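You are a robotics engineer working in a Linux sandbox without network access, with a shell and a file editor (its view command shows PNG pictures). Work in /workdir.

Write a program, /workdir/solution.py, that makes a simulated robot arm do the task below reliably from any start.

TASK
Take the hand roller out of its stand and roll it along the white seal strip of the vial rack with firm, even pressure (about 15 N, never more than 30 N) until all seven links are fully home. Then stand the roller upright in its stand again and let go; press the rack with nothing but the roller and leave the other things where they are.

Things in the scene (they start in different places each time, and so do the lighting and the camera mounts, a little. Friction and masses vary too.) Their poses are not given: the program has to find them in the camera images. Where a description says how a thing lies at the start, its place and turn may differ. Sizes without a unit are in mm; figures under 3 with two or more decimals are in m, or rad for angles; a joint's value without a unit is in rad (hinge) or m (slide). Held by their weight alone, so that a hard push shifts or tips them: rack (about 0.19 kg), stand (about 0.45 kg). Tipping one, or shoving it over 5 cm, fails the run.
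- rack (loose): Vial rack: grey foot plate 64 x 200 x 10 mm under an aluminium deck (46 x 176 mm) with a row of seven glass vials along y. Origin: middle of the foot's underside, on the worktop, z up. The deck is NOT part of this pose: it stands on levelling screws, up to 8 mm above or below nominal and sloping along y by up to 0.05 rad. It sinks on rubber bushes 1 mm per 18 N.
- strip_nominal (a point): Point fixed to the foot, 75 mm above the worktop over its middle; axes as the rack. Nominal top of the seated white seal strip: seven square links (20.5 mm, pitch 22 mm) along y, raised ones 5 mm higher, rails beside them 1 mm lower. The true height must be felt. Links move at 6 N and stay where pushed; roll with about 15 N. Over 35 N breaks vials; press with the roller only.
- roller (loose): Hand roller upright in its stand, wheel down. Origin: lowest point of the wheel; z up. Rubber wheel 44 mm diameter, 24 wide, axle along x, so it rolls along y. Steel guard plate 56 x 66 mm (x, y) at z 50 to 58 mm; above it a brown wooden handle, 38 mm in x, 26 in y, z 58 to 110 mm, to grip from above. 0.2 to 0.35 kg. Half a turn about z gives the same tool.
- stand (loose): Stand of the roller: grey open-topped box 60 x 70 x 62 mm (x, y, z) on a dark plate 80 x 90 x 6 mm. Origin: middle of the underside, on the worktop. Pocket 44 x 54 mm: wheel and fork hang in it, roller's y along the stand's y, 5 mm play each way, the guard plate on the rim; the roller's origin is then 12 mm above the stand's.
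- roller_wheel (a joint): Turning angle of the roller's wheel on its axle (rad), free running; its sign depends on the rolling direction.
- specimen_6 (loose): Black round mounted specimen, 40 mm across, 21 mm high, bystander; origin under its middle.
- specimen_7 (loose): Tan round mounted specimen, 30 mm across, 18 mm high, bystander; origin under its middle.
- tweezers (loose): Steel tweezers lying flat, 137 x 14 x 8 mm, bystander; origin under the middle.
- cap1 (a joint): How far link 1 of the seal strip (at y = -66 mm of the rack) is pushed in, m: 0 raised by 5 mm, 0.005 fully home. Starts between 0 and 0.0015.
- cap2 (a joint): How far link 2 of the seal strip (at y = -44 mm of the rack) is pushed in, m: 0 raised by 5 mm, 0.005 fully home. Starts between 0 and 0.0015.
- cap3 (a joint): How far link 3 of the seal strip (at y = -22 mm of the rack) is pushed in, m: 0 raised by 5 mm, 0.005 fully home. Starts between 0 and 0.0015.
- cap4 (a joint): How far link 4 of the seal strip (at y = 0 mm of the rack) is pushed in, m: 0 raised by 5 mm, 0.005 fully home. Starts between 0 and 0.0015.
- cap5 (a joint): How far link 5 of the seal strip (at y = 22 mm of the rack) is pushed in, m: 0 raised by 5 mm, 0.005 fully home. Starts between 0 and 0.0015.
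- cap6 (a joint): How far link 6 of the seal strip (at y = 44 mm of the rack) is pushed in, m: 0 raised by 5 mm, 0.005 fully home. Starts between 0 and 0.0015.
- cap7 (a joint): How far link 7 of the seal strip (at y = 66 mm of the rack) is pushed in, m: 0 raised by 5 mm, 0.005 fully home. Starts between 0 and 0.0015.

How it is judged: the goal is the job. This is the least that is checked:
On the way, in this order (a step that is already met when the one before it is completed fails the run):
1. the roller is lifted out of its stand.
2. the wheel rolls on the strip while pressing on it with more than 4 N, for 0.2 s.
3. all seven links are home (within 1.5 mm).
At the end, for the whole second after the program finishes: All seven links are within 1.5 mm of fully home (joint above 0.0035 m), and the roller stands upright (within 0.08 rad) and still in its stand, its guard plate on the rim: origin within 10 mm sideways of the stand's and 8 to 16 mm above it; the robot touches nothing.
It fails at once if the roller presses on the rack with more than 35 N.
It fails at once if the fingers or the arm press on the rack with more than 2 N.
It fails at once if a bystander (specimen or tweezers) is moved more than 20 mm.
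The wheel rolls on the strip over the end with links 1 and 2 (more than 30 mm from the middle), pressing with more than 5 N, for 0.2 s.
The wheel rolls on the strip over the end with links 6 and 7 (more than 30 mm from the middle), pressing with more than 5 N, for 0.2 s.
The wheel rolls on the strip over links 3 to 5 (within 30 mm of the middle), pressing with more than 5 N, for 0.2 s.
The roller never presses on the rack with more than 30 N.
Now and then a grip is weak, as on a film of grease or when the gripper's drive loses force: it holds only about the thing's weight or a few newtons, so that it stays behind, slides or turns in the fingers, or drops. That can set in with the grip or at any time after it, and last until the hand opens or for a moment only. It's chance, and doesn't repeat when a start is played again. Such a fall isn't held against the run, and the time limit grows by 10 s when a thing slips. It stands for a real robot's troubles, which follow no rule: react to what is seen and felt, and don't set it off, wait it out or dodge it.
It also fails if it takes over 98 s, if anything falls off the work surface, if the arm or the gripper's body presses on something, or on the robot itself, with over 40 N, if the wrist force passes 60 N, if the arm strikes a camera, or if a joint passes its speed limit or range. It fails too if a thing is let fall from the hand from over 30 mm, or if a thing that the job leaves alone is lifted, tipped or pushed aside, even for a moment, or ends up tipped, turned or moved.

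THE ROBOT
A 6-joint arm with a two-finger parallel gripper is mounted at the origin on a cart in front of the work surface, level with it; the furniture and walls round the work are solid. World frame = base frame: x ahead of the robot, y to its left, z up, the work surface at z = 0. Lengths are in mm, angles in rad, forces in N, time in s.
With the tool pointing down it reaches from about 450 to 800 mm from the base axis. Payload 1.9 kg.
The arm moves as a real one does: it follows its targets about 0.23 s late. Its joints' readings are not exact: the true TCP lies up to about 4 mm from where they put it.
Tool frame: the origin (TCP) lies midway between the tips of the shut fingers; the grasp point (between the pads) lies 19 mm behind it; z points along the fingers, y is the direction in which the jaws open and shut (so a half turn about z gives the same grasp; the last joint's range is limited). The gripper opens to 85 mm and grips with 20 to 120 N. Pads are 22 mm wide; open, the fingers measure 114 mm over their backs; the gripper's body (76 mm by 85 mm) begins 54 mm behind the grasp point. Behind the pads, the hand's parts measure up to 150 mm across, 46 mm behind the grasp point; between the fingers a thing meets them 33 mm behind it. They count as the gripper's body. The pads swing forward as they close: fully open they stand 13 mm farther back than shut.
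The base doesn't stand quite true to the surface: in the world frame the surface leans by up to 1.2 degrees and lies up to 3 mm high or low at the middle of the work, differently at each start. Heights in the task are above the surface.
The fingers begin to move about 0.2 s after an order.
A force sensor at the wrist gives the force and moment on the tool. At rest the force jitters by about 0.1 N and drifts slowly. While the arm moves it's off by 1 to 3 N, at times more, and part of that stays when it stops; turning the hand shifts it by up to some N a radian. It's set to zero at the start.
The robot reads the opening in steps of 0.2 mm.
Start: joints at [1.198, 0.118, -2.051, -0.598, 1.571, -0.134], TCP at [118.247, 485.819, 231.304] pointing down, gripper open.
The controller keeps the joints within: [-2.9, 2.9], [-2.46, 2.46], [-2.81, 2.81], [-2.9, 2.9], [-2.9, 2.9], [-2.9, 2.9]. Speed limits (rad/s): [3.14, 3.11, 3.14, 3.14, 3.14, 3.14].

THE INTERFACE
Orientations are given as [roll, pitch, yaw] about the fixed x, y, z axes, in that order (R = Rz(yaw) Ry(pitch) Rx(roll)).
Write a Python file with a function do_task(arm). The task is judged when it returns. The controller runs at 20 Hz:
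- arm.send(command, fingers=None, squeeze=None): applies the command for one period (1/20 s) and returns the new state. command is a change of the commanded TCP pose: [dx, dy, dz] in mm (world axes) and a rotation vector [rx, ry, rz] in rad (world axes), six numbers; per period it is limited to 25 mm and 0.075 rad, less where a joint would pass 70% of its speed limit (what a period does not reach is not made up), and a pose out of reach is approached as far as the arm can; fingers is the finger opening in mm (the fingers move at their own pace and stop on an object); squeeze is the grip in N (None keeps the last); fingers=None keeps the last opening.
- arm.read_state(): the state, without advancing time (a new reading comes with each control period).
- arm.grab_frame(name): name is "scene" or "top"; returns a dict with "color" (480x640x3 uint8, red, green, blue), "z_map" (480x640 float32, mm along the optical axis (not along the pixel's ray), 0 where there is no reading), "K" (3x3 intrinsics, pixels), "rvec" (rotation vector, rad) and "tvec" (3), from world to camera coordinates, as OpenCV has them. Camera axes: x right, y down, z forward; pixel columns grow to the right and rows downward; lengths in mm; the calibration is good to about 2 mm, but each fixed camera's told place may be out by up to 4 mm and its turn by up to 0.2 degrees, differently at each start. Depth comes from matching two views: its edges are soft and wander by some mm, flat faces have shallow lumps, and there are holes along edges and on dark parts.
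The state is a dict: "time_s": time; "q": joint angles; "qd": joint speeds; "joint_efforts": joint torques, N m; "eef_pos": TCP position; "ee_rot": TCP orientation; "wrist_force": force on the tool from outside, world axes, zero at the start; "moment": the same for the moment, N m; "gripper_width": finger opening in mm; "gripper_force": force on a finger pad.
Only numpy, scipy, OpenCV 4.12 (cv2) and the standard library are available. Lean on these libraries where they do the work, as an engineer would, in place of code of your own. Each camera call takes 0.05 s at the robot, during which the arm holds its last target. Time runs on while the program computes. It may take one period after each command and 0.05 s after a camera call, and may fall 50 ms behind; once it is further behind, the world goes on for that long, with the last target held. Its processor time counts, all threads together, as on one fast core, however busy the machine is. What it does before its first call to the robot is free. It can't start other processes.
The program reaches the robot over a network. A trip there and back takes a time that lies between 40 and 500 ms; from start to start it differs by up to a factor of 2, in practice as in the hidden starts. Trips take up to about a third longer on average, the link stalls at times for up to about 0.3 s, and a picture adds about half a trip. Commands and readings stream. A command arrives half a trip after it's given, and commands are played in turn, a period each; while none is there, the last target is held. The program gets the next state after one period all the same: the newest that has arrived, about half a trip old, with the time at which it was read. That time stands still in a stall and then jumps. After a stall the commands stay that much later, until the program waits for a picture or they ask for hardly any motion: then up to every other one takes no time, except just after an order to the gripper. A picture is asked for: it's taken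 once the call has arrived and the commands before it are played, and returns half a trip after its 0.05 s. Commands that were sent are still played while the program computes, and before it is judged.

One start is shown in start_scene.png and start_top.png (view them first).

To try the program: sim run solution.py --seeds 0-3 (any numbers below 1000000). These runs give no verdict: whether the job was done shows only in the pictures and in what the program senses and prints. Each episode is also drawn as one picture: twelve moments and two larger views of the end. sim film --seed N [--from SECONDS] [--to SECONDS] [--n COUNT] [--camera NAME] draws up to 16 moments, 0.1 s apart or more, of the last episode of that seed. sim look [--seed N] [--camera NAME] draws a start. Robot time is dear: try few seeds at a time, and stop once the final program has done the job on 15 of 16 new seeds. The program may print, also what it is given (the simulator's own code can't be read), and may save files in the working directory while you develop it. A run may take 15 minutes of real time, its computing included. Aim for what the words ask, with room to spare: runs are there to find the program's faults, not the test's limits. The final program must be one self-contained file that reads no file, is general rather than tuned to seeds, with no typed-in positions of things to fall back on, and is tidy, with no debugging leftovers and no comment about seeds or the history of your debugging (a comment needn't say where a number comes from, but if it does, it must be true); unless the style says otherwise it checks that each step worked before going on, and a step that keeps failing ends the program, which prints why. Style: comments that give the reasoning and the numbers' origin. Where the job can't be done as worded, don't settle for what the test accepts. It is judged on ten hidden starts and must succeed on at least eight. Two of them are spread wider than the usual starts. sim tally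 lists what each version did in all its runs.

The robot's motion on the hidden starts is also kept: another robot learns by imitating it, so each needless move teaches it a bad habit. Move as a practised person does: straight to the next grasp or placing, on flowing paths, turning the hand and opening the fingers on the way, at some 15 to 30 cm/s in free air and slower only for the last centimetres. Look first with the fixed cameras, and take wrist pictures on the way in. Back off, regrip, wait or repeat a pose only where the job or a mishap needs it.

View /workdir/start_scene.png

View /workdir/start_top.png

```bash
cd /workdir; ls -la; sim --help; sim run --help; sim look --help; sim film --help; nproc; python3 -c "import matplotlib; print(1)"
```

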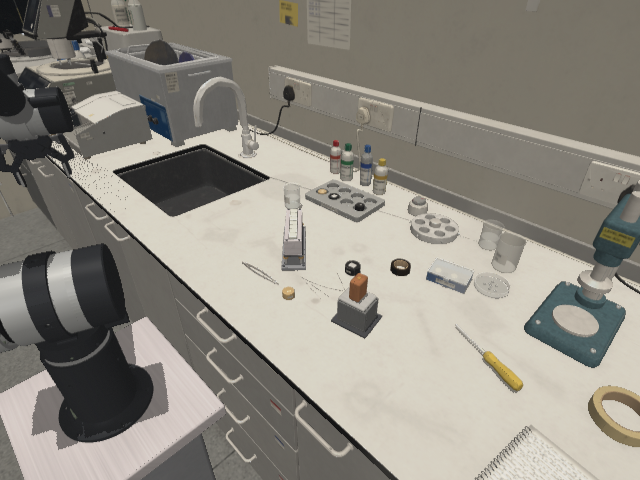

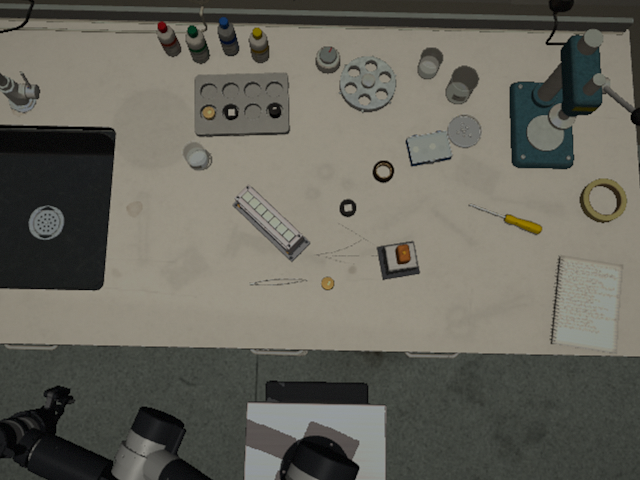

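```text
total 756
drwxr-xr-x  3 agent agent   4096 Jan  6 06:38 .
drwxr-xr-x 23 root  root    4096 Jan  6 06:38 ..
drwxr-xr-x  2 agent agent   4096 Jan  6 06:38 pics
-rw-r--r--  1 agent agent 376569 Jan  1  1970 start_scene.png
-rw-r--r--  1 agent agent 384556 Jan  1  1970 start_top.png
usage: sim [-h] {run,look,film,tally} ...

positional arguments:
  {run,look,film,tally}

options:
  -h, --help            show this help message and exit
usage: sim run [-h] [--seeds SEEDS] [--film] program

positional arguments:
  program

options:
  -h, --help     show this help message and exit
  --seeds SEEDS
  --film
usage: sim look [-h] [--seed SEED] [--camera CAMERA]

options:
  -h, --help       show this help message and exit
  --seed SEED
  --camera CAMERA
usage: sim film [-h] [--seed SEED] [--from START] [--to STOP] [--n N]
                [--camera CAMERA]

options:
  -h, --help       show this help message and exit
  --seed SEED
  --from START
  --to STOP
  --n N
  --camera CAMERA
4
Traceback (most recent call last):
  File "<string>", line 1, in <module>
    import matplotlib; print(1)
    ^^^^^^^^^^^^^^^^^
ModuleNotFoundError: No module named 'matplotlib'
```

```bash
cd /workdir; mkdir -p data; cat > grab.py <<'E'
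import numpy as np, pickle, time, os, glob
def do_task(arm):
    s=arm.read_state(); print(s)
    out={'s':s}
    for n in ('top','scene'):
        out[n]=[]
        for k in range(2):
            out[n].append(arm.grab_frame(n)); print(arm.read_state()['time_s'])
    k=len(glob.glob('data/*.pkl'))
    pickle.dump(out,open('data/%d_%d.pkl'%(int(time.time()*1000),os.getpid()),'wb'))
E
sim run grab.py --seeds 0-7; ls data pics
```

```text
seed 0: ran (1.93 s)
  peaks (forces smoothed over 0.04 s; joint_speed as a share of its limit): {'wrist_N': 0.02, 'joint_speed': 0.0}
  printed:
    {'time_s': 0.0, 'q': array([ 1.19799798,  0.11821127, -2.05138111, -0.59756011,  1.57080199,
           -0.13400956]), 'qd': array([ 7.07068326e-04, -4.09130972e-04, -1.59695012e-03, -6.38068635e-04,
           -1.43202708e-03, -1.80542599e-05]), 'joint_efforts': array([-2.90587771e-02, -1.89115866e+01,  1.50481377e+01, -4.38130008e+00,
           -8.33122060e-03,  2.27883624e-03]), 'eef_pos': array([118.15395306, 485.58009448, 230.78160572]), 'ee_rot': array([-3.14142191e+00,  1.22410174e-03,  1.33200764e+00]), 'wrist_force': array([0., 0., 0.]), 'moment': array([-6.57360591e-05, -9.24927352e-04,  5.59498174e-04]), 'gripper_force': 0.0, 'gripper_width': 85.47}
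    0.1167
    0.2667
    0.45
    0.5917
seed 1: ran (1.97 s)
  peaks (forces smoothed over 0.04 s; joint_speed as a share of its limit): {'wrist_N': 0.03, 'joint_speed': 0.0}
  printed:
    {'time_s': 0.0, 'q': array([ 1.1980143 ,  0.11820328, -2.0513895 , -0.59756341,  1.57080566,
           -0.13399786]), 'qd': array([-0.00026094,  0.00030387, -0.0015577 ,  0.00033683,  0.0017446 ,
            0.00133204]), 'joint_efforts': array([-3.26872716e-01, -2.51012589e+01,  1.51884022e+01, -4.39592723e+00,
           -1.16646823e-02,  5.17014479e-03]), 'eef_pos': array([118.14444669, 485.58022434, 230.7824599 ]), 'ee_rot': array([-3.14141867e+00,  1.22074863e-03,  1.33201225e+00]), 'wrist_force': array([0., 0., 0.]), 'moment': array([0.01072043, 0.00714654, 0.00403958]), 'gripper_force': 0.0, 'gripper_width': 85.47}
    0.125
    0.3
    0.4583
    0.6333
seed 2: ran (2.02 s)
  peaks (forces smoothed over 0.04 s; joint_speed as a share of its limit): {'wrist_N': 0.03, 'joint_speed': 0.0}
  printed:
    {'time_s': 0.0, 'q': array([ 1.198005  ,  0.11821755, -2.05138413, -0.59756098,  1.57079769,
           -0.1339941 ]), 'qd': array([-0.00035847, -0.00048542,  0.00107571,  0.00064412,  0.00134469,
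           -0.00108464]), 'joint_efforts': array([ 4.20230390e-02, -1.90070228e+01,  1.50156582e+01, -4.37754038e+00,
           -5.37711940e-03, -4.02913786e-03]), 'eef_pos': array([118.15100952, 485.57947229, 230.77730921]), 'ee_rot': array([-3.14142506e+00,  1.23304052e-03,  1.33199920e+00]), 'wrist_force': array([0., 0., 0.]), 'moment': array([-0.00016457,  0.00155744,  0.00117446]), 'gripper_force': 0.0, 'gripper_width': 85.47}
    0.2167
    0.3667
    0.5167
    0.6833
seed 3: ran (2.04 s)
  peaks (forces smoothed over 0.04 s; joint_speed as a share of its limit): {'wrist_N': 0.01, 'joint_speed': 0.0}
  printed:
    {'time_s': 0.0, 'q': array([ 1.19798668,  0.11821614, -2.05138785, -0.59756111,  1.5708041 ,
           -0.13399998]), 'qd': array([-0.00033095,  0.00069049,  0.00039385,  0.0010883 , -0.00027296,
           -0.00044438]), 'joint_efforts': array([ 3.69226761e-01, -1.89815968e+01,  1.50239415e+01, -4.37240900e+00,
            1.34736471e-02, -7.62920381e-04]), 'eef_pos': array([118.15807254, 485.57655822, 230.7763498 ]), 'ee_rot': array([-3.14141842e+00,  1.23434470e-03,  1.33198676e+00]), 'wrist_force': array([0., 0., 0.]), 'moment': array([-0.0084396 ,  0.00132187,  0.00643372]), 'gripper_force': 0.0, 'gripper_width': 85.47}
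    0.1417
    0.3167
    0.5167
    0.6917
seed 4: ran (2.07 s)
  peaks (forces smoothed over 0.04 s; joint_speed as a share of its limit): {'wrist_N': 0.02, 'joint_speed': 0.0}
  printed:
    {'time_s': 0.0, 'q': array([ 1.19801107,  0.11820362, -2.05137956, -0.59755616,  1.57080548,
           -0.13400074]), 'qd': array([-0.00017801,  0.00035834,  0.00017198, -0.00012377, -0.00077527,
            0.00032904]), 'joint_efforts': array([-2.26467137e-01, -2.51021511e+01,  1.84005763e+01, -4.39549057e+00,
           -1.73969770e-02, -3.04037492e-03]), 'eef_pos': array([118.14685805, 485.58189406, 230.78524955]), 'ee_rot': array([-3.14141916e+00,  1.21844148e-03,  1.33201191e+00]), 'wrist_force': array([0., 0., 0.]), 'moment': array([ 0.00149712, -0.00280011,  0.01310315]), 'gripper_force': 0.0, 'gripper_width': 85.47}
    0.15
    0.325
    0.5
    0.7167
seed 5: ran (2.23 s)
  peaks (forces smoothed over 0.04 s; joint_speed as a share of its limit): {'wrist_N': 0.02, 'joint_speed': 0.0}
  printed:
    {'time_s': 0.0, 'q': array([ 1.19800453,  0.11821377, -2.0513866 , -0.59756844,  1.57080555,
           -0.13400614]), 'qd': array([ 5.62757263e-04,  1.56960763e-03, -4.19903047e-04, -6.03484643e-04,
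            4.18042074e-04,  2.11386137e-05]), 'joint_efforts': array([-3.99157134e-02, -1.90553719e+01,  1.49954283e+01, -4.37090552e+00,
           -1.62314015e-02,  2.62457242e-03]), 'eef_pos': array([118.14990282, 485.58083717, 230.77965487]), 'ee_rot': array([-3.14141843e+00,  1.22329561e-03,  1.33201078e+00]), 'wrist_force': array([0., 0., 0.]), 'moment': array([-0.01261035, -0.0044352 , -0.00107584]), 'gripper_force': 0.0, 'gripper_width': 85.47}
    0.1167
    0.5
    0.6833
    0.8833
seed 6: ran (1.97 s)
  peaks (forces smoothed over 0.04 s; joint_speed as a share of its limit): {'wrist_N': 0.01, 'joint_speed': 0.0}
  printed:
    {'time_s': 0.0, 'q': array([ 1.19800817,  0.11820308, -2.05138919, -0.59756218,  1.57079942,
           -0.13399517]), 'qd': array([-0.00082692,  0.00109851,  0.00066477, -0.00062598, -0.0004191 ,
            0.00037271]), 'joint_efforts': array([-2.92981977e-01, -1.86686853e+01,  1.51455480e+01, -4.38462511e+00,
           -1.15654548e-02,  2.53960448e-03]), 'eef_pos': array([118.14866536, 485.57885484, 230.78244029]), 'ee_rot': array([-3.14142477e+00,  1.22228931e-03,  1.33200344e+00]), 'wrist_force': array([0., 0., 0.]), 'moment': array([ 0.00155973, -0.00843905,  0.00581903]), 'gripper_force': 0.0, 'gripper_width': 85.47}
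    0.1333
    0.3
    0.4667
    0.625
seed 7: ran (1.91 s)
  peaks (forces smoothed over 0.04 s; joint_speed as a share of its limit): {'wrist_N': 0.02, 'joint_speed': 0.0}
  printed:
    {'time_s': 0.0, 'q': array([ 1.19799159,  0.11822035, -2.05138704, -0.59757007,  1.57080239,
           -0.13400443]), 'qd': array([-5.55693562e-04,  5.62831499e-05,  8.13097454e-04,  3.27627579e-04,
            1.22980253e-03, -8.76233009e-04]), 'joint_efforts': array([ 1.50346312e-01, -1.90967743e+01,  1.49749517e+01, -4.36049413e+00,
           -5.53445992e-03, -7.74050900e-03]), 'eef_pos': array([118.15683927, 485.57903197, 230.77654732]), 'ee_rot': array([-3.14142084e+00,  1.22905495e-03,  1.33199612e+00]), 'wrist_force': array([0., 0., 0.]), 'moment': array([ 0.00994478, -0.00346633, -0.00918206]), 'gripper_force': 0.0, 'gripper_width': 85.47}
    0.1083
    0.275
    0.425
    0.5833
8 run
data:
1799217521616_871.pkl
1799217521656_864.pkl
1799217521714_862.pkl
1799217521795_866.pkl
1799217531162_908.pkl
1799217531224_905.pkl
1799217531432_902.pkl
1799217531937_911.pkl

pics:
```

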